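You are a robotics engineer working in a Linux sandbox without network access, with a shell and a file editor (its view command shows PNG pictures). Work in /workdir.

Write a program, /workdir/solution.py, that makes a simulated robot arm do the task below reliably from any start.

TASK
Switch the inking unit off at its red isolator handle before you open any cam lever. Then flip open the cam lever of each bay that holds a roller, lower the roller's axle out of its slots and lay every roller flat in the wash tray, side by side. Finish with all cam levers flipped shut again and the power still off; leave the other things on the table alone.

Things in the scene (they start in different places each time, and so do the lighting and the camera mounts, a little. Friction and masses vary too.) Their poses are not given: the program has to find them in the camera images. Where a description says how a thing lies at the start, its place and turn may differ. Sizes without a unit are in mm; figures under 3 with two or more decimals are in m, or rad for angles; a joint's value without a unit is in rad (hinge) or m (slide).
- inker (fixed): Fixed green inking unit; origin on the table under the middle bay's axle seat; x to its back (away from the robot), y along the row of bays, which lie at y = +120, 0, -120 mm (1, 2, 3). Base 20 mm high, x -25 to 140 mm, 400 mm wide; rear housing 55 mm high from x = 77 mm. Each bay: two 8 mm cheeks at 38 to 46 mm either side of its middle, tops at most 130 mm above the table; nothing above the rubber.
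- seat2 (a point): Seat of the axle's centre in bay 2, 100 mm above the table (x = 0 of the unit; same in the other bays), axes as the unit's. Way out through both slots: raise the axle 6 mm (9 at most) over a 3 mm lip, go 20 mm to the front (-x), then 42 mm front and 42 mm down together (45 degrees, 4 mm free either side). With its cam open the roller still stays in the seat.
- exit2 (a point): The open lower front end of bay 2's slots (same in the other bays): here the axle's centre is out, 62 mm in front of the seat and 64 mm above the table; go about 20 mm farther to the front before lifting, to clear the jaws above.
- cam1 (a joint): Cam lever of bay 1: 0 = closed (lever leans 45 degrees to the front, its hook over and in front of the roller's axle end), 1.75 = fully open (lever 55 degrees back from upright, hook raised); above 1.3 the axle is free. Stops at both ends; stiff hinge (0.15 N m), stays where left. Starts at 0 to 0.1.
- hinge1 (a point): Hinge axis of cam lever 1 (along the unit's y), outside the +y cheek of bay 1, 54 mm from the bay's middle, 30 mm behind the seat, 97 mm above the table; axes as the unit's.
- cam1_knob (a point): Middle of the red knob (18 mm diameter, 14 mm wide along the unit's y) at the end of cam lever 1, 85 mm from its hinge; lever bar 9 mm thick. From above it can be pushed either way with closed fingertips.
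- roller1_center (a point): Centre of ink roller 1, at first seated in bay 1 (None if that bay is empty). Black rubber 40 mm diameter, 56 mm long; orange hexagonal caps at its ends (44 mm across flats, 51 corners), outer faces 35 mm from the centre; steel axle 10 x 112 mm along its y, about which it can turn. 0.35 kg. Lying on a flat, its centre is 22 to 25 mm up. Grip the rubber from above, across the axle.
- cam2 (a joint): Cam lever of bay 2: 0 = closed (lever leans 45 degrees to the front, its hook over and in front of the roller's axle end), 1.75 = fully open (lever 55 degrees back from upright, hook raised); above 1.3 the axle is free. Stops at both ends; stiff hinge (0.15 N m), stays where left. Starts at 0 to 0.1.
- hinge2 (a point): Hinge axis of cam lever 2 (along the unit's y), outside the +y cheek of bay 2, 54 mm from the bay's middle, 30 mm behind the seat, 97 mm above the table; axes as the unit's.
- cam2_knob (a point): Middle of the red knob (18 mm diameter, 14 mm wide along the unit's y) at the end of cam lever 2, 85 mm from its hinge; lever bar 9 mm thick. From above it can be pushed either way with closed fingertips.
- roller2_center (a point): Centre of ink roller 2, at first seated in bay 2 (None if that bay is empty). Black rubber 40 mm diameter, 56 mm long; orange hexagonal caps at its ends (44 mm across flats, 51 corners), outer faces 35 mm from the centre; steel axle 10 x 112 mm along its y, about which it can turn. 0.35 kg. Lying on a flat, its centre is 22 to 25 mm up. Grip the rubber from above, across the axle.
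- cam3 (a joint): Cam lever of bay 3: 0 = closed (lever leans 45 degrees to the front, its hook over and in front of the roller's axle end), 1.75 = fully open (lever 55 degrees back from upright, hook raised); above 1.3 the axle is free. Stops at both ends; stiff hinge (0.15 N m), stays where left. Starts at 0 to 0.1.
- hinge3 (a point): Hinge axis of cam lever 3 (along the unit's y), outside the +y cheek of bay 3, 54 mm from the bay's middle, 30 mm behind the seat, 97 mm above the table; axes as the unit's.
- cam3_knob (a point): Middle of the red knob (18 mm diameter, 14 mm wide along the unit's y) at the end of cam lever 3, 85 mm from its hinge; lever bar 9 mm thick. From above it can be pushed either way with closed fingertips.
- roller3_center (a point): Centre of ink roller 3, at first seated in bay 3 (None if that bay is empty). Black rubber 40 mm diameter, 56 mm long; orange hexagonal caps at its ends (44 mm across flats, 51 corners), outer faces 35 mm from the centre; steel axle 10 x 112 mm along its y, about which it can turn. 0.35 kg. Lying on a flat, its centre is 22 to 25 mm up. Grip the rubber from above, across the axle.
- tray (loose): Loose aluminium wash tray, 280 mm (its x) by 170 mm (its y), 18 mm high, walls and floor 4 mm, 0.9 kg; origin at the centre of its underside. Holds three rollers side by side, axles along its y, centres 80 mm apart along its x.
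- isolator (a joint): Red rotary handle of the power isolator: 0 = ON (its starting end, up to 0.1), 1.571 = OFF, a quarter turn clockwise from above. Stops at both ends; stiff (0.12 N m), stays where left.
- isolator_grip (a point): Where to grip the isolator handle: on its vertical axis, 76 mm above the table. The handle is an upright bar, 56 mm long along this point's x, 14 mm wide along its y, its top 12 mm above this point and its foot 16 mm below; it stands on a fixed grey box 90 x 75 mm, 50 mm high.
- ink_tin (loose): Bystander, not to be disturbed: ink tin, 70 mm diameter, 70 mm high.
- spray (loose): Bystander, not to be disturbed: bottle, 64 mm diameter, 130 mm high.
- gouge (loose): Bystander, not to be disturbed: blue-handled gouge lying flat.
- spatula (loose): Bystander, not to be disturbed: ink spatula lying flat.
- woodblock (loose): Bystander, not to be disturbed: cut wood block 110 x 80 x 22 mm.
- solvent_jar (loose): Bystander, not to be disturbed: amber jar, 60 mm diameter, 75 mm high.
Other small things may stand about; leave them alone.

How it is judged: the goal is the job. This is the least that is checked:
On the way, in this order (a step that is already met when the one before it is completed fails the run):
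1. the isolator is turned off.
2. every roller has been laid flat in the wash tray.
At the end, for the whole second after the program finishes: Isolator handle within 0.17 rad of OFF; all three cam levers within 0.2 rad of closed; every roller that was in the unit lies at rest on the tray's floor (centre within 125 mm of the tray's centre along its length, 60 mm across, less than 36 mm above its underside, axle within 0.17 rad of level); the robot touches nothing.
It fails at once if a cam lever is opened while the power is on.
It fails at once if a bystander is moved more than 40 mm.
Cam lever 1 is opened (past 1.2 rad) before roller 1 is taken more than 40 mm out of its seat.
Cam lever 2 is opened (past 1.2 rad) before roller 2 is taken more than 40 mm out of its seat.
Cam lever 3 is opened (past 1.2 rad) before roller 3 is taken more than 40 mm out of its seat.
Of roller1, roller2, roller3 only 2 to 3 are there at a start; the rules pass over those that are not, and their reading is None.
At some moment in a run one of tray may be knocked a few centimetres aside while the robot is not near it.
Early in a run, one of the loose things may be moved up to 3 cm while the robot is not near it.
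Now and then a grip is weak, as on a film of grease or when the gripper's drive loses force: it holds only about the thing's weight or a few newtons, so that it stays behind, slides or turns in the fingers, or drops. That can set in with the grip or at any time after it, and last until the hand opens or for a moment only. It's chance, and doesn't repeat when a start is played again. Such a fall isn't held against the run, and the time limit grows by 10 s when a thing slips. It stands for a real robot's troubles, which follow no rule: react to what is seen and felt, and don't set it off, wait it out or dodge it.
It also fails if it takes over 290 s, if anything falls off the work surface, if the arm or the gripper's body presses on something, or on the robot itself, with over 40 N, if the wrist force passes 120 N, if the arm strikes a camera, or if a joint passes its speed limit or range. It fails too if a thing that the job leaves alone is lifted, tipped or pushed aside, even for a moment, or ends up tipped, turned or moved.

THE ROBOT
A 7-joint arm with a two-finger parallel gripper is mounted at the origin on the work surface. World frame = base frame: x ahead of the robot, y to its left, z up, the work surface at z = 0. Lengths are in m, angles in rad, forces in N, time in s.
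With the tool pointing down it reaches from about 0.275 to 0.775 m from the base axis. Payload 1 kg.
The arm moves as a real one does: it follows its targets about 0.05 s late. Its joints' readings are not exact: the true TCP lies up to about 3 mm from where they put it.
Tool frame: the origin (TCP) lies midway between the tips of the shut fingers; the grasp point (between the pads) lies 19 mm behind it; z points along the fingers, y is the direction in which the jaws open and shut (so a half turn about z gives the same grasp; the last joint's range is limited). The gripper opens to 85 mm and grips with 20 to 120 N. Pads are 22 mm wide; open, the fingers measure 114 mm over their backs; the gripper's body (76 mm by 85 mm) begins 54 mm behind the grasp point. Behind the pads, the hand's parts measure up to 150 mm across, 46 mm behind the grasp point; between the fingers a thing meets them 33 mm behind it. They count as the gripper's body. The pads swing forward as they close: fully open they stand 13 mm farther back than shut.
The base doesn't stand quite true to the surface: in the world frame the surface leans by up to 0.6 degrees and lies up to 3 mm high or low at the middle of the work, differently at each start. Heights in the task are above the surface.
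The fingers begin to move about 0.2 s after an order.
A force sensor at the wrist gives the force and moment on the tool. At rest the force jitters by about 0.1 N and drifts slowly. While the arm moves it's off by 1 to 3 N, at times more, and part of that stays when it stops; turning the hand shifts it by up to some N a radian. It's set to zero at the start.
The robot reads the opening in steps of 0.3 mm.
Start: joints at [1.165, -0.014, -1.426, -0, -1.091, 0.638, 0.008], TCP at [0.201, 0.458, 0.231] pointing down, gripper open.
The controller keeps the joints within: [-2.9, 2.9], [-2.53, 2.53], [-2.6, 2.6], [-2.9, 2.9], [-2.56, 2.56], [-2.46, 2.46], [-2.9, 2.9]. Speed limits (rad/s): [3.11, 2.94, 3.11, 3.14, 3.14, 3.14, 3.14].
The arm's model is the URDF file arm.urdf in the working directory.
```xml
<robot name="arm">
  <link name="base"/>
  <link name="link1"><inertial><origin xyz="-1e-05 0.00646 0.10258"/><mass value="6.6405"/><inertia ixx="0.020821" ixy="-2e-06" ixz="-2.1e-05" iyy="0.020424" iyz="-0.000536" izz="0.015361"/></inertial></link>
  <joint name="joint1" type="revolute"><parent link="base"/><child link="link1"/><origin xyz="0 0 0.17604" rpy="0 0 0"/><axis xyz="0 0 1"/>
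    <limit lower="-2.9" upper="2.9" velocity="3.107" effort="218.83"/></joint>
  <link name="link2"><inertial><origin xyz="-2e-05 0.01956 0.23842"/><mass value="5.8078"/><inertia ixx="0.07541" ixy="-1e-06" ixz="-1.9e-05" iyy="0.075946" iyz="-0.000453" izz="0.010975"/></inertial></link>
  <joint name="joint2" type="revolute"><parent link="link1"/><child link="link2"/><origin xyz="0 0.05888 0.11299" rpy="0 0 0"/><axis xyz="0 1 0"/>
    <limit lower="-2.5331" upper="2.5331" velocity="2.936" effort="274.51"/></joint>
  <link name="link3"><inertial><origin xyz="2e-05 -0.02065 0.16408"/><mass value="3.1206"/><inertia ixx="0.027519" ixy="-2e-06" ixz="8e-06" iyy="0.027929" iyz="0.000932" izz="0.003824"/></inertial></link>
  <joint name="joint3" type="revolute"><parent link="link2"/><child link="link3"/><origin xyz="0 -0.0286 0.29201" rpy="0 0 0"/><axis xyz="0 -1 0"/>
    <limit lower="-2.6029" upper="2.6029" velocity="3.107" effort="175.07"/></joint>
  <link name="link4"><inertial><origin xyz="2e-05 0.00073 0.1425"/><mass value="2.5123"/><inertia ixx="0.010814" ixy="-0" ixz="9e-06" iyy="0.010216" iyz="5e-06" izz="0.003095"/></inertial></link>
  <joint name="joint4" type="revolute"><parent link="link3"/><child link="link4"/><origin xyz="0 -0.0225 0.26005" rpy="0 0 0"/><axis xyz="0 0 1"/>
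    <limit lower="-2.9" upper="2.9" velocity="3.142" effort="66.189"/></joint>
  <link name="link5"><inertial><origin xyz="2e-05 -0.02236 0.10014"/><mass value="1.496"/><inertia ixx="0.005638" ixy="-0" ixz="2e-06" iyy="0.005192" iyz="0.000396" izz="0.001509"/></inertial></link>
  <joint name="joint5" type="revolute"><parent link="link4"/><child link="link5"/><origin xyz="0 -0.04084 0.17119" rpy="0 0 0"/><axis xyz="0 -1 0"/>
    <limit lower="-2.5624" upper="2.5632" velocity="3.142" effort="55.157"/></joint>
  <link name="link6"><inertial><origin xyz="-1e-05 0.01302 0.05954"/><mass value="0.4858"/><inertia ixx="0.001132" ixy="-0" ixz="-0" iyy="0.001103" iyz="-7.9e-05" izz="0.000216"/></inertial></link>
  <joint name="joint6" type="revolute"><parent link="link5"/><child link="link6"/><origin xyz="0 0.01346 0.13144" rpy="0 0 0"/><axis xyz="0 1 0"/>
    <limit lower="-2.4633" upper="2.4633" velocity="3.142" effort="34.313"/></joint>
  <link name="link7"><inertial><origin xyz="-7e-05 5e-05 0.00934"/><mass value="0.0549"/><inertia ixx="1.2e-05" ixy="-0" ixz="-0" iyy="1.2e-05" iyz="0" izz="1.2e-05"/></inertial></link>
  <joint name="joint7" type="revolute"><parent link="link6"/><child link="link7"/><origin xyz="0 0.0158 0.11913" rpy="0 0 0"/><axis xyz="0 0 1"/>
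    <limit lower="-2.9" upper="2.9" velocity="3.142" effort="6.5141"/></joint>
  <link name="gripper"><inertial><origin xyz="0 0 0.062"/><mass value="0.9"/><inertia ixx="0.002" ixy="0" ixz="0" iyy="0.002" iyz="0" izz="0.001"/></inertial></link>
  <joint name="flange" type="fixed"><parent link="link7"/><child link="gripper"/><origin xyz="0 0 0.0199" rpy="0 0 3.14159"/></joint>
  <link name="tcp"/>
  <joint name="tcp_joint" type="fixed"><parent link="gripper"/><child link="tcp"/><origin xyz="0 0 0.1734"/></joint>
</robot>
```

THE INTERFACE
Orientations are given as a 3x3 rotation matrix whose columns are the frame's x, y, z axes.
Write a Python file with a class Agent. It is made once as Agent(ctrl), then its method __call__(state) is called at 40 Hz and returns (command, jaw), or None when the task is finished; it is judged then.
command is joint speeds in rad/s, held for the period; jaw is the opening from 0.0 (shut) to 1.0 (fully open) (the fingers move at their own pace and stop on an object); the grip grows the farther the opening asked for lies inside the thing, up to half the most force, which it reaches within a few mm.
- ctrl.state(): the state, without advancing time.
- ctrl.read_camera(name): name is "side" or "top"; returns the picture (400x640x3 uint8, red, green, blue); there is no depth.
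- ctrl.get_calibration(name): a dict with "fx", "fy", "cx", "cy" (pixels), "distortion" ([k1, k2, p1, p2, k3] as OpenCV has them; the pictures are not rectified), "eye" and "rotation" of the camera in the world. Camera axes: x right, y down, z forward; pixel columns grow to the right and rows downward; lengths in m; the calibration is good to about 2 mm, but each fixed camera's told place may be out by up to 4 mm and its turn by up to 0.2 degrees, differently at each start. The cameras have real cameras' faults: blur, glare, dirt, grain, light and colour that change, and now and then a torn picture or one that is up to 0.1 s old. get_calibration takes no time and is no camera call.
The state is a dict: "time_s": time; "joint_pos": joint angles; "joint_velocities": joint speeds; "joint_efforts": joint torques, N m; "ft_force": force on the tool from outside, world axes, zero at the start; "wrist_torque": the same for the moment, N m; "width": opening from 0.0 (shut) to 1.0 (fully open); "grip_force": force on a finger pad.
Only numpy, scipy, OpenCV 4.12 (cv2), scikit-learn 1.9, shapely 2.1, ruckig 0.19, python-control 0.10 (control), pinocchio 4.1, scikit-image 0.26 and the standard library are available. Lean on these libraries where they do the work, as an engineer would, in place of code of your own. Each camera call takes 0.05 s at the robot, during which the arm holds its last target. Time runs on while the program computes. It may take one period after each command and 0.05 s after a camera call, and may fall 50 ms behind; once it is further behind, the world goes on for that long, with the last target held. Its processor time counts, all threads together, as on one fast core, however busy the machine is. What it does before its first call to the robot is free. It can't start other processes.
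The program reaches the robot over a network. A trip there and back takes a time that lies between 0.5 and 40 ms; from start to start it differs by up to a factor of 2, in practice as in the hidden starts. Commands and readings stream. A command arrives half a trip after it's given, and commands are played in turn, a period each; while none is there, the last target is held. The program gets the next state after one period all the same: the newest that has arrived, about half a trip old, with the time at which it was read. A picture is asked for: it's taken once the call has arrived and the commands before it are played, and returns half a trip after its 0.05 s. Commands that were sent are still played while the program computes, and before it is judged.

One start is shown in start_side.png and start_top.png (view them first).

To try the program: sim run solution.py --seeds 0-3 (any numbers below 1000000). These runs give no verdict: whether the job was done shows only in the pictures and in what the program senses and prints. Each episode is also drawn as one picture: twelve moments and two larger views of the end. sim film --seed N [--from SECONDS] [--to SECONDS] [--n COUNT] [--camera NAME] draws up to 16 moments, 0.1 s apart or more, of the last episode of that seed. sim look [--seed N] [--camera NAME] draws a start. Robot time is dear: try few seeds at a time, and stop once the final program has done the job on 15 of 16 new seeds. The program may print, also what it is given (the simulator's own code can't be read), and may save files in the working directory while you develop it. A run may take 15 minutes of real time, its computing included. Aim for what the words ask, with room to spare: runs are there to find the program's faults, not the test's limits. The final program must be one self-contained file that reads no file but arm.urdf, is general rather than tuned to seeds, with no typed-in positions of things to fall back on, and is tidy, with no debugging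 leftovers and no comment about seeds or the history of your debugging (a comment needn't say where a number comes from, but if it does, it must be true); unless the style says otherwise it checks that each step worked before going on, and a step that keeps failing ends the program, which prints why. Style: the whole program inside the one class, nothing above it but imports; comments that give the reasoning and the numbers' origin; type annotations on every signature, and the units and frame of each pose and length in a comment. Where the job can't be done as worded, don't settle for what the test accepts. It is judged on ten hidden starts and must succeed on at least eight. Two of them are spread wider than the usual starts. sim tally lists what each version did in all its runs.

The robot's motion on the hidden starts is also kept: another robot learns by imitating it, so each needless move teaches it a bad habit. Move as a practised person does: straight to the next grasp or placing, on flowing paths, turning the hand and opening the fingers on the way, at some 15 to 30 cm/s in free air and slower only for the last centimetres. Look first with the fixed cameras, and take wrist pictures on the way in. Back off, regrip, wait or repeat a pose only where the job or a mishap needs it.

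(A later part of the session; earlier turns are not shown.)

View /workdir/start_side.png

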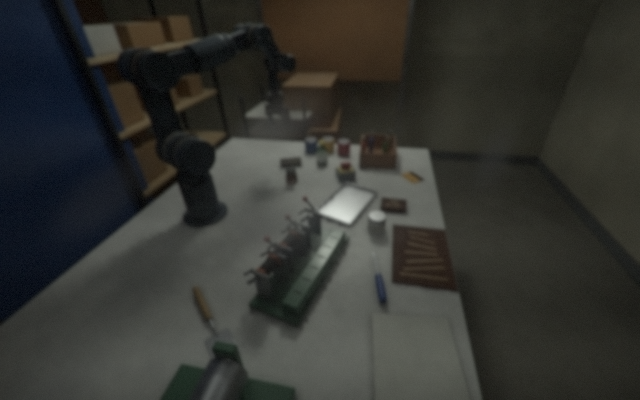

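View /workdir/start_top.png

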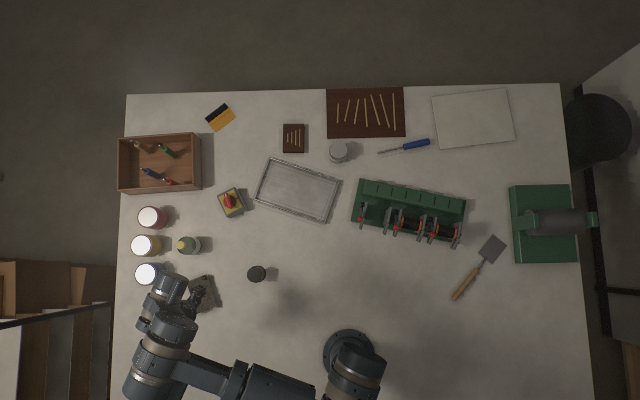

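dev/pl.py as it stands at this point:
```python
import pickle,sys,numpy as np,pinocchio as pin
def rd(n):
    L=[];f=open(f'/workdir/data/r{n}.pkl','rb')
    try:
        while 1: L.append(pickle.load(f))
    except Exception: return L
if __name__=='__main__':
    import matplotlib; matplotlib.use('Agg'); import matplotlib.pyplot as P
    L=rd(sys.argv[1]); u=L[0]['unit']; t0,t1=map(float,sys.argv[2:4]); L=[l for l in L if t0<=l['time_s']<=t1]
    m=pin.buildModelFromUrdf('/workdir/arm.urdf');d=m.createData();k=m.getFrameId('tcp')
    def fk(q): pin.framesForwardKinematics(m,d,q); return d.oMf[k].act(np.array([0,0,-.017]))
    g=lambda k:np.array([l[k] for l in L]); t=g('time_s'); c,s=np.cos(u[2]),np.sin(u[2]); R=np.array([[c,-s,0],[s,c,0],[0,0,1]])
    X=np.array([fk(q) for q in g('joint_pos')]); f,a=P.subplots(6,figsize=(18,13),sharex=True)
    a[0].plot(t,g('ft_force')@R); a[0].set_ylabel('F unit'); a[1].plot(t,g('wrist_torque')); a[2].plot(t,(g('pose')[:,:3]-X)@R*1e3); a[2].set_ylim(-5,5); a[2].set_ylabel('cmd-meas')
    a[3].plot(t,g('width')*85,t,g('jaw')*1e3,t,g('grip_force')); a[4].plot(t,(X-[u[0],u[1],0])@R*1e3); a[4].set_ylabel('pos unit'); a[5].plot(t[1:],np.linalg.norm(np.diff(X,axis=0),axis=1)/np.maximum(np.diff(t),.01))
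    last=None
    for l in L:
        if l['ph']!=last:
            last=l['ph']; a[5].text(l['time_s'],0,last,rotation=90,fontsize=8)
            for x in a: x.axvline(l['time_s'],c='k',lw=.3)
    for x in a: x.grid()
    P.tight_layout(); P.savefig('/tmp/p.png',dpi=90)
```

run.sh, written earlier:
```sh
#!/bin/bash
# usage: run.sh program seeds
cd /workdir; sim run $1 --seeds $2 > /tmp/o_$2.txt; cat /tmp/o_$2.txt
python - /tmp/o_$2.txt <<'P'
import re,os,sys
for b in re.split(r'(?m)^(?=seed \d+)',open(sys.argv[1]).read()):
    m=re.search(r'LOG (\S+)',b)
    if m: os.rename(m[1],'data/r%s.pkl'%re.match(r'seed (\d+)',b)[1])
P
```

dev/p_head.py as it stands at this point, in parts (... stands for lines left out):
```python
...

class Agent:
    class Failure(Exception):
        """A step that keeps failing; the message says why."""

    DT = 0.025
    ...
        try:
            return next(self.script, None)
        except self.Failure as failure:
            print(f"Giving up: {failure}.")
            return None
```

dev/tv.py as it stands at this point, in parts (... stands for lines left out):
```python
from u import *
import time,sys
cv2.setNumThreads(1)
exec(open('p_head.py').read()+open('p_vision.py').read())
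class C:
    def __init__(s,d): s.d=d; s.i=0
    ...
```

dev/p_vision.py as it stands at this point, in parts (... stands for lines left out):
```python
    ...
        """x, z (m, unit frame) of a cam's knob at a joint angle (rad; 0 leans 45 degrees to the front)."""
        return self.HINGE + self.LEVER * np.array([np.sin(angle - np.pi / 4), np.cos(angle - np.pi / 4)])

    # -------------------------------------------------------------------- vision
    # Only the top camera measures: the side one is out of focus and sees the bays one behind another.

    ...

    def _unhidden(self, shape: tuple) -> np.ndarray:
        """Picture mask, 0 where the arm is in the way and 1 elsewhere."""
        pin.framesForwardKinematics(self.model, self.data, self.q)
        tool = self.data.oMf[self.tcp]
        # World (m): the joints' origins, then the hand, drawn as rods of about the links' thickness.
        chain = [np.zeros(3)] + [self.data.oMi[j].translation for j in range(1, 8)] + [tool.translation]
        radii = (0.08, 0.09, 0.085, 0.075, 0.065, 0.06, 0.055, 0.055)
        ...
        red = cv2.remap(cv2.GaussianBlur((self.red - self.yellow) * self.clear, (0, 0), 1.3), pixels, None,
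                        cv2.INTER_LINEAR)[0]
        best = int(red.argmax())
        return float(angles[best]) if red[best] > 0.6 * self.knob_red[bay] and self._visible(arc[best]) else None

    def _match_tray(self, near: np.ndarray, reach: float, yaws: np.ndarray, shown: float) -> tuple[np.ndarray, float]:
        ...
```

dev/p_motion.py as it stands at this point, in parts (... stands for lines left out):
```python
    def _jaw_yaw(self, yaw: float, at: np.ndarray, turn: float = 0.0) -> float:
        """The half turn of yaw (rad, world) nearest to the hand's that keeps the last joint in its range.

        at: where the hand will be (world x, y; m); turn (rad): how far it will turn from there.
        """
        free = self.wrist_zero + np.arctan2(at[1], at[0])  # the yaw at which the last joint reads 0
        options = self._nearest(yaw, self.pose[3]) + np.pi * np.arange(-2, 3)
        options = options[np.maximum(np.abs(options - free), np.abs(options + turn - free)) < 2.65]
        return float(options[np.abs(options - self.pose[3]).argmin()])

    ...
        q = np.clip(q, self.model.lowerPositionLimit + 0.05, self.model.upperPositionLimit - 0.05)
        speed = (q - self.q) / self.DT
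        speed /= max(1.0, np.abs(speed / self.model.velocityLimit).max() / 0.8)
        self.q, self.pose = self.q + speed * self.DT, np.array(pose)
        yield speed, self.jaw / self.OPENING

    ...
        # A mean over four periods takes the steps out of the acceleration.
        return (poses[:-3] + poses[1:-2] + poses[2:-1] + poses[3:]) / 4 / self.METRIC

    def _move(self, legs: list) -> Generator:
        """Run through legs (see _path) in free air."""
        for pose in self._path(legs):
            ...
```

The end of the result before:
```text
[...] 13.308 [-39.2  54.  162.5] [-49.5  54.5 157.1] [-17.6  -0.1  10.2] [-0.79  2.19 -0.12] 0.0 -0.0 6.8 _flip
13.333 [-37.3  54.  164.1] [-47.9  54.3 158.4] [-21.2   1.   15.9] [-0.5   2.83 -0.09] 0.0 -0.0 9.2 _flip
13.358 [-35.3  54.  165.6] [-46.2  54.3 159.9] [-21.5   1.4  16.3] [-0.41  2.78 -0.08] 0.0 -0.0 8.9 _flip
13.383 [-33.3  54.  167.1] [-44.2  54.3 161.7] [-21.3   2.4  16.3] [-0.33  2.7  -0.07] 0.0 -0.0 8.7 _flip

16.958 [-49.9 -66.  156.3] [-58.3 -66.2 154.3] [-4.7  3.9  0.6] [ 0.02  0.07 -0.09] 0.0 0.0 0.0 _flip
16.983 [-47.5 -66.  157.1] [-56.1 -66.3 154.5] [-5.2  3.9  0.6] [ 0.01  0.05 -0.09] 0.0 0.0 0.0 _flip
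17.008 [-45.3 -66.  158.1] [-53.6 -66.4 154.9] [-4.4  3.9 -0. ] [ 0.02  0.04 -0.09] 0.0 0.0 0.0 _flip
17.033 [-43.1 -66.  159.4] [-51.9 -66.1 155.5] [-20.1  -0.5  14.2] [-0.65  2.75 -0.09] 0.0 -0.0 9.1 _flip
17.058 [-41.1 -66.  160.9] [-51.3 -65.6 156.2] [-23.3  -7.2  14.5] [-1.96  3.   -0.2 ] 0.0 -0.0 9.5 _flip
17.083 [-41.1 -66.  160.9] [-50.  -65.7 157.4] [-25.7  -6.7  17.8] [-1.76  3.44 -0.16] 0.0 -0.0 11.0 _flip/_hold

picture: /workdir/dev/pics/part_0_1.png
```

```bash
cd /workdir/dev; cat > p_head.py <<'E'
import functools
from collections.abc import Callable, Generator
from typing import Any

import cv2
import numpy as np
import pinocchio as pin


class Agent:
    """Switches the inking unit off, moves its rollers to the wash tray and shuts its cams again.

    The job is one generator (_job) that yields a command per control period.

    A thing's pose is (x m, y m, yaw rad) in the world frame, as the top camera sees it. The camera's
    and the arm's errors add up to more than a centimetre, which the slots do not allow. So the hand
    yields sideways whenever it grips something fixed, and how far it yielded (self.shift) corrects
    all later targets.

    A hand pose is (x, y, z, yaw, lean x, lean y) in the world frame: the grip point (m), the
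    direction in which the jaws open (rad), and how far the fingers lean from straight down towards
    +x and +y (rad).
    """

    class Failure(Exception):
        """A step that keeps failing; the message says why."""

    DT = 0.025  # s, the control period
    TRIES = 4  # of any one step

    # The unit, from the task (m, unit frame).
    BAY_Y = (0.12, 0.0, -0.12)
    SEAT_Z = 0.1
    CAM_Y = 0.054  # from its bay's middle
    HINGE = np.array([0.03, 0.097])  # x, z
    LEVER = 0.085
    CAM_OPEN = 1.75  # rad
    # The tray and the rollers, from the task (m; heights above the table).
    RIM_Z = 0.018
    LYING_Z = 0.026  # a roller's centre on the tray's 4 mm floor
    RUBBER = 0.04  # diameter
    PITCH = 0.076  # a little under the tray's 80 mm, to keep the hand inside the rim at the end places

    # The hand (m, tool frame).
    OPENING = 0.085
    GRIP = 0.017  # from the fingertips back to the grip point, about the middle of the pads
    FINGER = 0.0145  # a finger's thickness: (114 mm over the backs - 85 mm opening) / 2
    SENSOR = 0.165  # from the wrist sensor to the pads: moment over force, measured in contacts
    REACH = 0.775  # m from the base axis
    # The hand's body is as wide as the gap between the cheeks, and upright it would sink between them
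    # at the slots' exit. Leaning 15 degrees it stays in front of them.
    TILT = 0.26  # rad

    # Motion (m/s, m/s^2; heights of the grip point above the table in m).
    FAST = 0.3
    ACCEL = 1.0
    OVER_Z = 0.205  # the fingertips pass 19 mm over a shut cam's knob, the highest thing on the way
    CARRY_Z = 0.115  # a roller's caps pass 15 mm over the tin and the jar, and it cannot fall far
    LANE_X = -0.135  # unit frame: the slots' jaws end near -0.06, and the axle swings 0.056 round the hand
    METRIC = np.array([1, 1, 1, 0.15, 0.2, 0.2])  # m of path per unit of a hand pose: FAST turns 2 rad/s
    # Sideways the hand and the arm give way by 4 to 8 N/mm and answer about 0.1 s late (measured);
    # yielding at 1 mm/s per N keeps that loop stable.
    YIELD = 0.001

    CELL = 0.003  # m, the pitch of plan views; a top-camera pixel covers about 3.5 mm

    def __init__(self, ctrl: Any) -> None:
        self.ctrl = ctrl
        self.model = pin.buildModelFromUrdf("arm.urdf")
        self.data = self.model.createData()
        self.tcp = self.model.getFrameId("tcp")
        self.cal = ctrl.get_calibration("top")
        table = [(r * np.cos(a), r * np.sin(a), 0) for r in np.linspace(0.2, 0.75, 20) for a in np.linspace(-1, 1, 40)]
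        self.table_pixels = np.rint(self._project(np.array(table))).astype(int)

        self.state = ctrl.state()
        self.q = np.array(self.state["joint_pos"])  # rad, the joints' targets: the sum of all commands
        self.posture = self.q.copy()
        tool = self._tool(self.q)
        self.pose = np.r_[self._grip_point(), np.arctan2(tool.rotation[1, 1], tool.rotation[0, 1]), 0, 0]
        # Pointing down, the last joint's angle is this plus the hand's bearing from the base, less its yaw.
        self.wrist_zero = self.q[6] + self.pose[3] - self.q[0]
        self.jaw = self.OPENING  # m, the opening asked for
        self.shift = np.zeros(3)  # m, world: where the arm finds a thing, less where the camera sees it
        self.leave: list = []  # legs that back the hand out of its last task; the next move starts with them

        self.isolator = self.unit = self.tray = np.zeros(3)  # poses, set by the first look
        self.loaded: list[int] = []  # bays that held a roller at the start
        self.waiting: list[int] = []  # of those, the ones whose turn has not come
        self.laid: list[np.ndarray] = []  # x, y (m, tray frame) of the rollers in the tray
        self.light = self.red = self.yellow = self.clear = np.zeros((0, 0))  # the last picture's layers
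        self.script = self._job()

    def __call__(self, state: dict) -> tuple[np.ndarray, float] | None:
        self.state = state
        try:
            return next(self.script, None)
        except self.Failure as failure:
            print(f"Giving up: {failure}.")
            return None

E
cat > p_job.py <<'E'
    # ------------------------------------------------------------------- the job

    def _job(self) -> Generator:
        """The whole task. Cams are opened going away from the tray, so that each step starts near the last."""
        self._look(3)
        self.isolator = self._find_isolator()
        self.unit, self.loaded = self._find_unit()
        self.tray = self._find_tray()
        side = self._local(self.unit, self.tray)[1]
        bays = self.loaded if side > 0 else self.loaded[::-1]
        self.waiting = list(bays)

        yield from self._switch_off(bays[0])
        for bay in bays:
            yield from self._flip(bay, 1)
        while self.waiting:
            bay = self.waiting.pop()
            if not ((yield from self._unseat(bay, 0.0)) and (yield from self._lay())):
                yield from self._recover()
        for bay in bays:
            yield from self._flip(bay, -1)
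        yield from self._inspect()
        print(f"Done: power off, {len(self.laid)} rollers in the tray, cams shut.")

    def _switch_off(self, bay: int) -> Generator:
        """Turn the isolator off, and see that it is off from where the first bay's cam will be pushed."""
        angle = self.isolator[3]
        for _ in range(self.TRIES):
            yield from self._turn_handle(angle)
            yield from self._go_to_cam(bay, 1)
            self._look()
            if not self._visible(self._place(self.isolator, (0, 0, 0.07))):
                self.leave = [(self._raised(self.OVER_Z), 0.2, 0.03)]
                yield from self._stand_aside(self.isolator)
            angle = self._handle_angle()
            if angle > np.pi / 2 - 0.3 and self.handle_stopped:
                return
            self.leave = [(self._raised(self.OVER_Z), 0.2, 0.03)]
        raise self.Failure("the isolator will not turn off")

    def _turn_handle(self, angle: float) -> Generator:
        """Grip the handle, which stands at a joint angle (rad), and turn it clockwise until its stop is felt."""
        box, rest = self.isolator, max(np.pi / 2 - angle, 0.15)
        yaw = self._jaw_yaw(box[2] - angle + np.pi / 2, box[None], -rest)
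        # Only the top 15 mm of the handle are gripped: that keeps the wide part of the hand above the
        # bottle, which may stand close by. The opening leaves 20 mm to either side for the camera's error.
        yield from self._move([(self._hand(box, (0, 0, self.OVER_Z), yaw), self.FAST, 0.06),
                               (self._hand(box, (0, 0, 0.12), yaw), 0.2, 0.01),
                               (self._hand(box, (0, 0, 0.073 + self.GRIP), yaw), 0.1, 0)], 0.054)
        aimed = self.pose.copy()
        zero = yield from self._clamp(0.014, 0.05)
        first = self._off_centre(aimed, zero)
        self.handle_stopped = False
        turn, give = np.array([0, 0, 0, -1, 0, 0]), np.zeros(6)
        near = self.pose + (rest - 0.08) * turn
        for pose in self._path([(near, 0.2, 0.005), (near + 0.35 * turn, 0.05, 0)]):
            give += self._give(self._side_force(zero))
            yield from self._step(pose + give)
            # Turning takes about 0.2 N m; three times that, with the pads flat on the bar, is the stop.
            if pose[3] < near[3] and self.state["wrist_torque"][2] - zero[2] > 0.6:
                self.handle_stopped = abs(self._width() - 0.014) < 0.003
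                break
        # The pads centre the hand across the bar. Before and after the quarter turn that gives both directions.
        if self.handle_stopped and rest > 1.2:
            self.shift += first + self._off_centre(aimed, zero)
        yield from self._release(0.04)
        self.leave = [(self._raised(self.OVER_Z), 0.25, 0.07)]

    def _fingertip(self, bay: int, angle: float, way: int, yaw: float) -> np.ndarray:
        """Hand pose in which the shut fingers push a cam (way 1: open, -1: shut) at a joint angle (rad).

        The pads are grippy, and a knob that has to slide up them jams. So the fingers rise faster than
        the knob, and friction helps. Past upright the fingertips' edge bears on the 9 mm bar instead.
        """
        lean = way * (angle - np.pi / 4)  # rad from upright, in the direction of the push
        depth = np.interp(lean, (-0.96, -0.35, 0, 0.8), (0.022, 0.015, 0.013, 0.008))  # m below the knob's centre
        gap = max(0.009, depth * np.tan(lean) + 0.0045 / np.cos(lean))  # m behind the knob's centre
        x, z = self._knob(angle)
        return self._hand(self.unit, (x - way * (gap + self.FINGER), self.BAY_Y[bay] + self.CAM_Y,
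                                      z - depth + self.GRIP), yaw)

    def _along_unit(self, slope: float, way: int) -> np.ndarray:
        """Change of a hand pose for 1 m towards the unit's back (way 1) or front (-1), rising at slope (rad)."""
        level = way * np.cos(slope)
        return np.array([level * np.cos(self.unit[2]), level * np.sin(self.unit[2]), np.sin(slope), 0, 0, 0])

    def _unit_yaw(self) -> float:
        """The jaws' direction (rad, world) for all work at the unit: along its x."""
        return self._jaw_yaw(self.unit[2], self._place(self.unit, [(0, 0.18, 0), (0, -0.12, 0)]))

    def _go_to_cam(self, bay: int, way: int) -> Generator:
        """Shut the fingers and bring them 16 mm short of a knob, on a line a little steeper than its arc."""
        angle = 0.03 if way > 0 else self.CAM_OPEN
        start = (self._fingertip(bay, angle, way, self._unit_yaw())
                 - 0.016 * self._along_unit(abs(angle - np.pi / 4) + 0.1, way))
        if np.abs(start - self.pose).max() > 1e-6:
            above = start.copy()
            above[2] = self.OVER_Z
            yield from self._move([(above, self.FAST, 0.03), (start, 0.2, 0)], 0.0)

    def _flip(self, bay: int, way: int) -> Generator:
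        """Push a cam open (way 1) or shut (-1). Its stop, felt at the end of the arc, proves that it got there."""
        first, last = (0.03, self.CAM_OPEN) if way > 0 else (self.CAM_OPEN, 0.0)
        for _ in range(self.TRIES):
            yield from self._go_to_cam(bay, way)
            yaw, zero = self.pose[3], self.state["ft_force"].copy()
            arc = [(self._fingertip(bay, angle, way, yaw), 0.15 if k else 0.08, 0.01)
                   for k, angle in enumerate(np.linspace(first, last - way * 0.13, 9))]
            onward = self._along_unit(-abs(last - np.pi / 4), way)
            end = self._fingertip(bay, last, way, yaw)
            stopped = False
            for pose in self._path(arc + [(end + 0.014 * onward, 0.03, 0)]):
                yield from self._step(pose)
                # The lever takes 2 to 5 N to push, a little more while the knob sticks at the start.
                force = np.linalg.norm(self.state["ft_force"] - zero)
                stopped = force > 10 and np.linalg.norm(pose - end) < 0.012
                if stopped or force > 45:
                    break
            # Straight up from an open cam, whose hook stands just behind the fingers; a little
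            # backwards from a shut one, so as not to drag its knob along.
            up = self._raised(self.OVER_Z) + (way < 0) * 0.015 * self._along_unit(0, 1)
            self.leave = [(up, 0.25, 0.03)]
            if stopped:
                return
        raise self.Failure(f"cam {bay + 1} will not {'open' if way > 0 else 'shut'}")

    def _unseat(self, bay: int, x: float) -> Generator:
        """Grip a bay's roller, x (m, unit frame) along its slots, and bring it out. Returns whether it is held."""
        yaw = self._unit_yaw()
        place = functools.partial(self._hand, self.unit, yaw=yaw, tilt=self.TILT)
        y, slope = self.BAY_Y[bay], np.tan(self.TILT)
        yield from self._move([(place((x - slope * (self.OVER_Z - self.SEAT_Z), y, self.OVER_Z)), self.FAST, 0.05),
                               (place((x - slope * 0.035, y, self.SEAT_Z + 0.035)), 0.2, 0.01),
                               (place((x, y, self.SEAT_Z)), 0.1, 0)], 0.062)
        self._look()  # the arm is off the tray now, and has to pause anyway
        self._survey_tray()
        for _ in range(self.TRIES):
            aimed = self.pose.copy()
            zero = yield from self._clamp(self.RUBBER, 0.035)
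            if abs(self._width() - self.RUBBER) > 0.006:
                break
            if self._firm():
                if x == 0:
                    self.shift += self._off_centre(aimed, zero)
                if (yield from self._thread(bay, x)):
                    return True
                if self._empty():
                    break
            yield from self._release(0.056)
        yield from self._release(0.056)
        back = self._raised(self.OVER_Z) + slope * (self.OVER_Z - self.pose[2]) * self._along_unit(0, -1)
        self.leave = [(back, 0.15, 0.04)]
        return False

    def _thread(self, bay: int, x: float) -> Generator:
        """Lead the gripped roller from x (m, unit frame) through its slots. Returns whether it came out.

        The way is measured from where the roller was gripped, so errors in the unit's height drop out.
        If it sticks, or the grip goes weak, it is put back where it was.
        """
        start, zero = self.pose.copy(), self.state["ft_force"].copy()
        front, up = self._along_unit(0, -1), np.array([0, 0, 1, 0, 0, 0])
        lift = 0.0065 if x == 0 else 0.0035  # off the seat, the roller already lies on the 3 mm lip
        top = start + lift * up
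        bend = top + max(0.02 + x, 0.001) * front
        out = bend + 0.042 * (front - up)
        trail = [start]
        for pose in self._path([(top, 0.04, 0.002), (bend, 0.06, 0.005), (out, 0.09, 0.004),
                                (out + 0.03 * front, 0.15, 0.0)]):
            yield from self._step(pose)
            trail.append(pose)
            if self._empty():
                return False
            inside = (pose - out) @ front < -0.004
            if inside and (np.linalg.norm(self.state["ft_force"] - zero) > 40 or not self._firm()):
                for back in trail[::-1]:
                    yield from self._step(back)
                return False
        return True

    def _free_place(self) -> float:
        """Where (m, along the tray's x) the next roller goes: the row is filled from its far end."""
        count = len(self.loaded)
        row = (np.arange(count) - (count - 1) / 2) * self.PITCH
        row *= -np.sign(self._local(self.tray, self.unit)[0]) * -1 or 1
        taken = np.array([spot[0] for spot in self.laid] or [1.0])
        wanted = next((x for x in row[::-1][::-1] if np.abs(taken - x).min() > self.PITCH / 2), row[-1])
        # If a neighbour has rolled, keep the fingers clear of it, but inside the rim.
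        options = np.arange(-0.088, 0.089, 0.002)
        crowding = np.maximum(0.068 - np.abs(options[:, None] - taken).min(1), 0)
        return float(options[np.argmin(10 * crowding + np.abs(options - wanted))])

    def _carry_legs(self, goal: np.ndarray) -> list:
        """Legs that take a held roller to a hand pose over the tray, round the unit's front, turning on the way."""
        here, there = self._local(self.unit, self.pose - np.r_[self.shift, 0, 0, 0]), self._local(self.unit, goal)
        side = np.sign(there[1])
        points = [self._raised(self.CARRY_Z)[:3]]
        if here[0] < 0 and side * here[1] < 0.23:
            points = [self._place(self.unit, (min(here[0], self.LANE_X), here[1] + side * 0.02, self.CARRY_Z))
                      + self.shift]
            if there[0] > self.LANE_X + 0.01:
                points.append(self._place(self.unit, (self.LANE_X + 0.01, side * 0.23, self.CARRY_Z)) + self.shift)
        points.append(np.r_[goal[:2], self.CARRY_Z])
        done = np.r_[0, np.cumsum(np.linalg.norm(np.diff(points, axis=0), axis=1))] + 1e-9
        legs = [(np.r_[point, self.pose[3:] + (goal - self.pose)[3:] * share], self.FAST, 0.06)
                for point, share in zip(points, done / done[-1])]
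        legs[0] = (legs[0][0], 0.2, 0.03)
        legs[0][0][3:] = self.pose[3:]
        return legs + [(goal, 0.2, 0)]

    def _lay(self) -> Generator:
        """Carry the held roller to the tray and set it down. Returns whether it got there in the hand."""
        x = self._free_place()
        yaw = self._jaw_yaw(self.tray[2], self._place(self.tray, [(x, 0, 0)]))
        hover = (x, 0, 0.08)  # tray frame: the caps are 5 mm above those of a roller lying below
        for pose in self._path(self._carry_legs(self._hand(self.tray, hover, yaw))):
            yield from self._step(pose)
            if self._empty():
                yield from self._halt()
                return False
        self._look()  # the tray may have been knocked since the last picture
        legs = []
        if self._track_tray():
            yaw = self._nearest(self.tray[2], yaw)
            legs = [(self._hand(self.tray, hover, yaw), 0.15, 0.015)]
        # Slowly over the last 25 mm, as the roller may have slid down the pads; creeping where the floor is due.
        legs += [(self._hand(self.tray, (x, 0, self.LYING_Z + above), yaw), speed, 0.002)
                 for above, speed in ((0.025, 0.12), (0.008, 0.045), (-0.014, 0.018))]
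        touched = yield from self._lower(legs, 4.0)
        held = not self._empty()
        yield from self._release(0.052)
        self.leave = [(self._raised(self.OVER_Z), 0.25, 0.08)]
        if held and touched and self.pose[2] < self.LYING_Z + 0.012:
            self.laid.append(np.array([x, 0.0]))
            return True
        return False

    def _recover(self) -> Generator:
        """A roller did not reach its place in the hand: find it, wherever it is, and bring it there."""
        due = len(self.loaded) - len(self.waiting)
        spot = self.pose[:2].copy()
        for attempt in range(2 * self.TRIES):
            yield from self._stand_aside(spot)
            seated, strays = self._survey(attempt < 3)
            if len(self.laid) >= due:
                return
            if seated:
                held = yield from self._unseat(*seated[0])
            elif strays:
                held = yield from self._pick_up(strays[0])
            else:
                spot = self.pose[:2].copy()  # it may be under the arm
                continue
            if held and (yield from self._lay()) and len(self.laid) >= due:
                return
            spot = self.pose[:2].copy()
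        raise self.Failure("a roller slipped from the hand and could not be brought to the tray")

    def _pick_up(self, roller: np.ndarray) -> Generator:
        """Grip a roller that lies at a pose (world; axle along its y). Returns whether it is held."""
        roller = np.array([roller[0], roller[1], self._nearest(roller[2], self.unit[2])])
        x, y = self._local(self.unit, roller)
        cramped = -0.14 < x < 0.17 and abs(y) < 0.26  # the hand may come down on the unit
        tilt = self.TILT if cramped and x < 0 else 0.0
        place = functools.partial(self._hand, roller, yaw=self._jaw_yaw(roller[2], roller[None]), tilt=tilt)
        legs = [(place((-np.tan(tilt) * (z - 0.024), 0, z)), speed, rounding) for z, speed, rounding in (
            (self.OVER_Z, self.FAST, 0.04), (0.1 if cramped else 0.065, 0.2, 0),
            (0.027, 0.015 if cramped else 0.03, 0))]
        yield from self._move(legs[:2], 0.06)
        yield from self._lower(legs[2:], 6.0)
        if self.pose[2] < 0.037:
            yield from self._clamp(self.RUBBER, 0.05)
            if self._firm() and self._width() < 0.053:
                if cramped:  # out from under the slots' jaws before lifting
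                    yield from self._move([(self._raised(self.pose[2] + 0.006), 0.05, 0.003),
                                           (self._raised(self.pose[2] + 0.008)
                                            + max(x + 0.1, 0.002) * self._along_unit(0, -1), 0.1, 0)])
                return True
            yield from self._release(0.06)
        elif cramped:  # blocked by the unit: the back finger may still rake the roller out
            yield from self._move([(self._raised(self.pose[2] + 0.002) + 0.05 * self._along_unit(0, -1), 0.06, 0)])
        self.leave = [(self._raised(self.OVER_Z) - np.r_[legs[2][0][:2] - legs[0][0][:2], 0, 0, 0, 0], 0.15, 0.04)]
        return False

    def _stand_aside(self, spot: np.ndarray) -> Generator:
        """Swing the arm 0.65 rad off a spot (world x, y; m), towards the middle of the table, and take a picture."""
        bearing = np.arctan2(spot[1], spot[0])
        bearing -= 0.65 if bearing > -0.3 else -0.65
        at = 0.42 * np.array([np.cos(bearing), np.sin(bearing)])
        yield from self._move([(np.r_[at, self.OVER_Z, self._jaw_yaw(self.pose[3], at[None]), 0, 0], self.FAST, 0)])
        self._look(3)

    def _inspect(self) -> Generator:
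        """Lift the hand clear, check the result in the picture, and put right what is not."""
        for _ in range(self.TRIES):
            yield from self._move([])
            self._look()
            ajar = [bay for bay in range(3) if (self._cam_angle(bay) or 0.0) > 0.18]
            self._survey(False)
            if len(self.laid) < len(self.loaded):
                yield from self._recover()
            elif not ajar:
                return
            for bay in ajar:
                yield from self._flip(bay, -1)
        raise self.Failure("the last check keeps finding a cam ajar or a roller out of the tray")

E
cat >> p_vision.py <<'E'

    def _track_tray(self) -> bool:
        """Follow the tray in the last picture, in case it was knocked. Returns whether it has moved."""
        _, stay = self._match_tray(self.tray, 0.004, self.tray[2:], 0.0)
        pose, score = self._match_tray(self.tray, 0.075, self.tray[2] + np.radians(np.arange(-15, 16, 3)), 0.25)
        self.dbg = (stay, score, pose - self.tray)
        # With much of the rim hidden other poses may score about as well, so only a clear gain counts.
        if score < max(stay + 0.06, 0.33):
            return False
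        self.tray = pose
        return True

    def _find_rollers(self, near: np.ndarray, reach: float, yaws: np.ndarray) -> list:
        """Poses (world; axle along y) of the rollers seen within reach (m) of near (world x, y; m).

        They are taken to lie on the table. A roller is two orange bars 63 mm apart with black between them.
        """
        n, apart = int(reach / self.CELL) + 12, int(round(0.0315 / self.CELL))
        layers = cv2.merge([self.red * self.clear, self.light])
        found = []
        for yaw in yaws:
            pose = np.array([near[0], near[1], yaw])
            red, light = cv2.split(self._plan_view(layers, pose, (n, n), self.LYING_Z))
            cap = cv2.blur(red, (3, 13))
            score = np.minimum(np.roll(cap, apart, 1), np.roll(cap, -apart, 1)) - np.abs(cv2.blur(red, (13, 9)))
            score *= cv2.blur(light, (13, 9)) < 0.7
            peaks = (score > 0.02) & (score == cv2.dilate(score, np.ones((9, 9), np.uint8)))
            found += [(score[i, j], *self._place(pose, ((i - n) * self.CELL, (j - n) * self.CELL, 0))[:2], yaw)
                      for i, j in np.argwhere(peaks)]
        rollers = []
        self.dbg2 = []
        for sc, *pose in sorted(found, reverse=True):
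            # Weaker matches that overlap a roller are that roller again, or the gap between two.
            if not any((np.abs(self._local(other, np.array(pose))) < (0.038, 0.075)).all() for other in rollers):
                rollers.append(np.array(pose))
                self.dbg2.append(sc)
        return rollers

    def _in_tray(self, roller: np.ndarray) -> bool:
        """Whether a roller at a pose (world) has both caps inside the tray's walls, and so on its floor."""
        corners = self._local(self.tray, self._place(roller, self._box((-0.013, 0.013), (-0.035, 0.035), (0,))))
        return bool((np.abs(corners) < (0.13, 0.08)).all())

    def _survey_tray(self) -> None:
        """Update the tray's pose and the places of the rollers in it, if the last picture shows them all."""
        self._track_tray()
        if self.laid:
            seen = [self._local(self.tray, roller) for roller in self._find_rollers(
                self.tray, 0.14, self.tray[2] + np.radians([-10, 0, 10])) if self._in_tray(roller)]
            if len(seen) == len(self.laid):
                self.laid = seen

    def _survey(self, strict: bool) -> tuple[list, list]:
        """Sort all rollers in the last picture, and update self.laid.

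        Returns (bay, x m in the unit frame) of those that should have left their bay, and the poses
        (world) of those astray. If strict, one that lies askew in the tray is astray too.
        """
        self._track_tray()
        seated, strays, self.laid = [], [], []
        for roller in self._find_rollers(np.array([0.45, 0.0]), 0.55, self.tray[2] + np.arange(18) * np.pi / 18):
            # Where it would be if it were up in the slots, on the same ray from the camera.
            eye = self.cal["eye"]
            x, y = self._local(self.unit, eye[:2] + (roller[:2] - eye[:2])
                               * (eye[2] - self.SEAT_Z) / (eye[2] - self.LYING_Z))
            bay = int(np.abs(y - np.array(self.BAY_Y)).argmin())
            askew = abs(self._nearest(roller[2], self.tray[2]) - self.tray[2]) > 0.3
            if -0.03 < x < 0.03 and abs(y) < 0.2:
                if bay in self.loaded and bay not in self.waiting and abs(y - self.BAY_Y[bay]) < 0.02:
                    seated.append((bay, x if x < -0.007 else 0.0))
            elif self._in_tray(roller) and not (strict and askew):
                self.laid.append(self._local(self.tray, roller))
            elif 0.25 < np.hypot(*roller[:2]) < self.REACH + 0.03:
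                strays.append(roller)
        return seated, strays
E
python - <<'E'
s=open('p_vision.py').read()
s=s.replace("0.6 * self.knob_red[bay]","0.06").replace("        pin.framesForwardKinematics(self.model, self.data, self.q)\n        tool = self.data.oMf[self.tcp]\n","        tool = self._tool(self.q)\n")
s=s.replace("    # -------------------------------------------------------------------- vision",'''    def _tool(self, q: np.ndarray) -> pin.SE3:
        """The tool frame in the world (m) at joint angles q (rad)."""
        pin.framesForwardKinematics(self.model, self.data, np.asarray(q))
        return self.data.oMf[self.tcp].copy()

    def _grip_point(self) -> np.ndarray:
        """Where the joints' readings put the grip point (m, world)."""
        return self._tool(self.state["joint_pos"]).act(np.array([0, 0, -self.GRIP]))

    # -------------------------------------------------------------------- vision''')
open('p_vision.py','w').write(s)
s=open('p_motion.py').read()
s=s.replace("at: where the hand will be (world x, y; m); turn (rad): how far it will turn from there.","at: rows of places (world x, y; m) where the hand will work; turn (rad): how far it will turn there.")
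s=s.replace("np.arctan2(at[1], at[0])  # the yaw at","np.arctan2(at[:, 1:2], at[:, 0:1])  # the yaws at")
s=s.replace("np.abs(options + turn - free)) < 2.65]","np.abs(options + turn - free)).max(0) < 2.55]")
s=s[:s.index("    def _move(")]+'''    def _raised(self, z: float) -> np.ndarray:
        """The present hand pose at height z (m, world)."""
        return np.r_[self.pose[:2], z, self.pose[3:]]

    def _move(self, legs: list, jaw: float | None = None) -> Generator:
        """Back out of the last task and run through legs (see _path) in free air.

        The fingers are sent to the opening `jaw` (m) on the way, once they are above what they let go.
        """
        legs, self.leave = self.leave + legs, []
        if legs:
            clear = min(self.pose[2] + 0.025, legs[0][0][2] - 0.01)
            for pose in self._path(legs):
                if jaw is not None and pose[2] > clear:
                    self.jaw = jaw
                yield from self._step(pose)

    def _halt(self) -> Generator:
        """Brake in the middle of a move, having lost a roller, and plan to rise from there."""
        stride = self.stride.copy()
        for share in np.linspace(1, 0, 9)[1:]:
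            yield from self._step(self.pose + share * stride)
        self.leave = [(self._raised(self.OVER_Z), 0.25, 0.06)]

    def _lower(self, legs: list, limit: float) -> Generator:
        """Run down through legs until something pushes up with `limit` (N). Returns whether it did."""
        recent = [self.state["ft_force"][2]]
        for pose in self._path(legs):
            yield from self._step(pose)
            # Against the reading of half a second ago, as the sensor's error creeps while the arm moves.
            recent = recent[-20:] + [self.state["ft_force"][2]]
            if recent[-1] - np.median(recent) > limit:
                # The targets run ahead of the arm: take them back to where it touched.
                yield from self._step(np.r_[self._grip_point(), self.pose[3:]])
                return True
        return False

    # ------------------------------------------------------------------ gripping

    def _width(self) -> float:
        """The fingers' opening (m)."""
        return self.state["width"] * self.OPENING

    def _firm(self) -> bool:
        """Whether the pads press with a fair part of the 60 N asked for."""
        return self.state["grip_force"] > 20

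    def _empty(self) -> bool:
        """Whether the fingers have shut past the rubber's diameter."""
        return self._width() < self.RUBBER - 0.0065

    def _side_force(self, zero: np.ndarray) -> np.ndarray:
        """Level force (N, world) on the pads since the wrist's moment read `zero` (N m, world).

        It is taken from the moment, which unlike the force reading does not shift as the hand turns.
        """
        fingers = self._tool(self.q).rotation[:, 2]
        return np.cross(self.state["wrist_torque"] - zero, fingers) / self.SENSOR * (1, 1, 0)

    def _give(self, force: np.ndarray) -> np.ndarray:
        """Change of the hand pose in one period that yields to a force (N, world) beyond 1 N of noise."""
        size = np.linalg.norm(force)
        return np.r_[force / max(size, 1e-6) * np.clip((size - 1) * self.YIELD, 0, 0.03) * self.DT, 0, 0, 0]

    def _across(self, vector: np.ndarray) -> np.ndarray:
        """The part of a world vector along the jaws' direction."""
        jaws = np.array([np.cos(self.pose[3]), np.sin(self.pose[3]), 0])
        return jaws * (jaws @ vector)

    def _off_centre(self, aimed: np.ndarray, zero: np.ndarray) -> np.ndarray:
        """How far (m, world) along the jaws the gripped thing lies from the hand pose that was aimed at.

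        What force is left on the pads stands for a further 1 mm per 6 N.
        """
        return self._across(self.pose[:3] - aimed[:3] + self._side_force(zero) / 6000)

    def _clamp(self, size: float, pace: float) -> Generator:
        """Close at `pace` (m/s) on a thing `size` (m) wide, yielding until both pads press alike.

        Returns the wrist's moment (N m, world) from before the contact.
        """
        zero = self.state["wrist_torque"].copy()
        self.jaw = min(self.jaw, size + 0.014 + 0.014 * (size < 0.02))
        for tick in range(round(2.5 / self.DT)):
            if tick < 6:  # the arm comes to rest while the fingers are still to start
                zero = self.state["wrist_torque"].copy()
            self.jaw = max(self.jaw - pace * self.DT, size - 0.01)
            force = self._across(self._side_force(zero))
            yield from self._step(self.pose + self._give(force))
            gripping = self.state["grip_force"] > 45 and np.linalg.norm(force) < 4
            if gripping or self._width() < size - 0.008:
                break
        self.jaw = size - 0.01
        return zero

    def _release(self, opening: float) -> Generator:
        """Open the fingers to `opening` (m), and wait until the pads are off the thing."""
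        self.jaw, start = opening, self._width()
        for _ in range(round(0.8 / self.DT)):
            yield from self._step(self.pose)
            if self._width() > min(start + 0.006, opening - 0.002):
                break
'''
s=s.replace("        self.q, self.pose = self.q + speed * self.DT, np.array(pose)","        self.q, self.stride, self.pose = self.q + speed * self.DT, pose - self.pose, np.array(pose)")
open('p_motion.py','w').write(s)
s=open('p_job.py').read()
s=s.replace("        row *= -np.sign(self._local(self.tray, self.unit)[0]) * -1 or 1\n","        if self._local(self.tray, self.unit)[0] < 0:\n            row = row[::-1]\n").replace("row[::-1][::-1]","row")
open('p_job.py','w').write(s)
s=open('wrap.py').read()
s+='''    def _p(s,*a): print('%.1f'%s.state['time_s'],*[np.round(x,4) if isinstance(x,(np.ndarray,float,np.floating)) else x for x in a])
    def _track_tray(s):
        r=super()._track_tray()
        if r or VERB: s._p('track',r,*s.dbg)
        return r
    def _survey(s,k):
        r=super()._survey(k); s._p('survey',r,np.round(s.laid,3).tolist(),np.round(s.dbg2,3),'cams',[None if (c:=s._cam_angle(b)) is None else round(c,2) for b in range(3)],'handle',s._handle_angle()); return r
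    def _turn_handle(s,a):
        yield from super()._turn_handle(a); s._p('iso',s.shift,s.handle_stopped,'unit',s.unit,s.loaded,'tray',s.tray)
    def _flip(s,b,w):
        yield from super()._flip(b,w)
        if VERB: s._p('flip',b,w,(s.pose-s._fingertip(b,1.75*(w>0),w,s.pose[3]))[:3])
    def _unseat(s,b,x):
        h=s.shift.copy(); r=yield from super()._unseat(b,x); s._p('unseat',b,x,r,(s.shift-h)[:2]); return r
    def _lay(s):
        r=yield from super()._lay(); s._p('lay',r,s.pose[2]); return r
    def _pick_up(s,p):
        r=yield from super()._pick_up(p); s._p('pick',r,s._local(s.unit,p),s.pose[2]); return r
VERB=1
'''
open('wrap.py','w').write(s)
E
cat > mk.sh <<'E'
cd /workdir/dev; cat p_head.py p_job.py p_vision.py p_motion.py > core.py; cat core.py wrap.py > exp.py
E
sh mk.sh; ./run.sh dev/exp.py 1; python pl.py 1 0 32; cp /tmp/p.png /tmp/p1.png; python pl.py 1 32 70
```

View /tmp/p1.png

```text
seed 1: ran (49.73 s, 0.13 s of it while the program computed)
  peaks (forces smoothed over 0.04 s; joint_speed as a share of its limit): {'wrist_N': 35.61, 'joint_speed': 0.41}
  printed:
    LOG /workdir/data/r_9392425.pkl
    5.1 iso [-0.0001 -0.0126  0.    ] True unit [ 0.5052 -0.0692  0.0973] [0, 1, 2] tray [0.3969 0.2615 0.5149]
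    9.2 flip 0 1 [ 0.0053  0.0005 -0.0066]
    12.3 flip 1 1 [ 0.0053  0.0005 -0.0066]
    15.4 flip 2 1 [ 0.0053  0.0005 -0.0066]
    17.0 track False 0.5374 0.5161 [ 0.0015 -0.0026  0.    ]
    19.3 unseat 2 0.0 True [-0.0001 -0.    ]
    21.9 track False 0.3929 0.3818 [0.0444 0.0791 1.5184]
    23.3 lay True 0.0289
    26.1 track False 0.5467 0.5258 [ 0.0015 -0.0026  0.    ]
    28.4 unseat 1 0.0 True [-0.0001 -0.    ]
    30.4 track False 0.46 0.4716 [-0.0331  0.0464  1.6755]
    31.8 lay True 0.0293
    34.1 track False 0.5165 0.4951 [ 0.0015 -0.0026  0.    ]
    36.4 unseat 0 0.0 True [-0.0001 -0.    ]
    37.9 track False 0.4065 0.3996 [-0.0011 -0.0041  0.    ]
    39.2 lay True 0.03
    42.7 flip 0 -1 [0.0087 0.0009 0.0078]
    45.3 flip 1 -1 [0.0087 0.0009 0.0078]
    47.9 flip 2 -1 [0.0087 0.0009 0.0078]
    48.4 track False 0.5057 0.5317 [-0.0064 -0.007   0.    ]
    48.4 survey ([], []) [[-0.095, 0.001], [-0.017, 0.001], [0.061, 0.001], [-0.056, 0.019], [0.022, -0.019], [-0.055, -0.023]] [0.116 0.112 0.096 0.07  0.053 0.041 0.035 0.035 0.025 0.021] cams [0.17, 0.17, None] handle 1.6
    Done: power off, 6 rollers in the tray, cams shut.
seed 1 drawn, picture: /workdir/pics/film_23_1.png
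1 run
```

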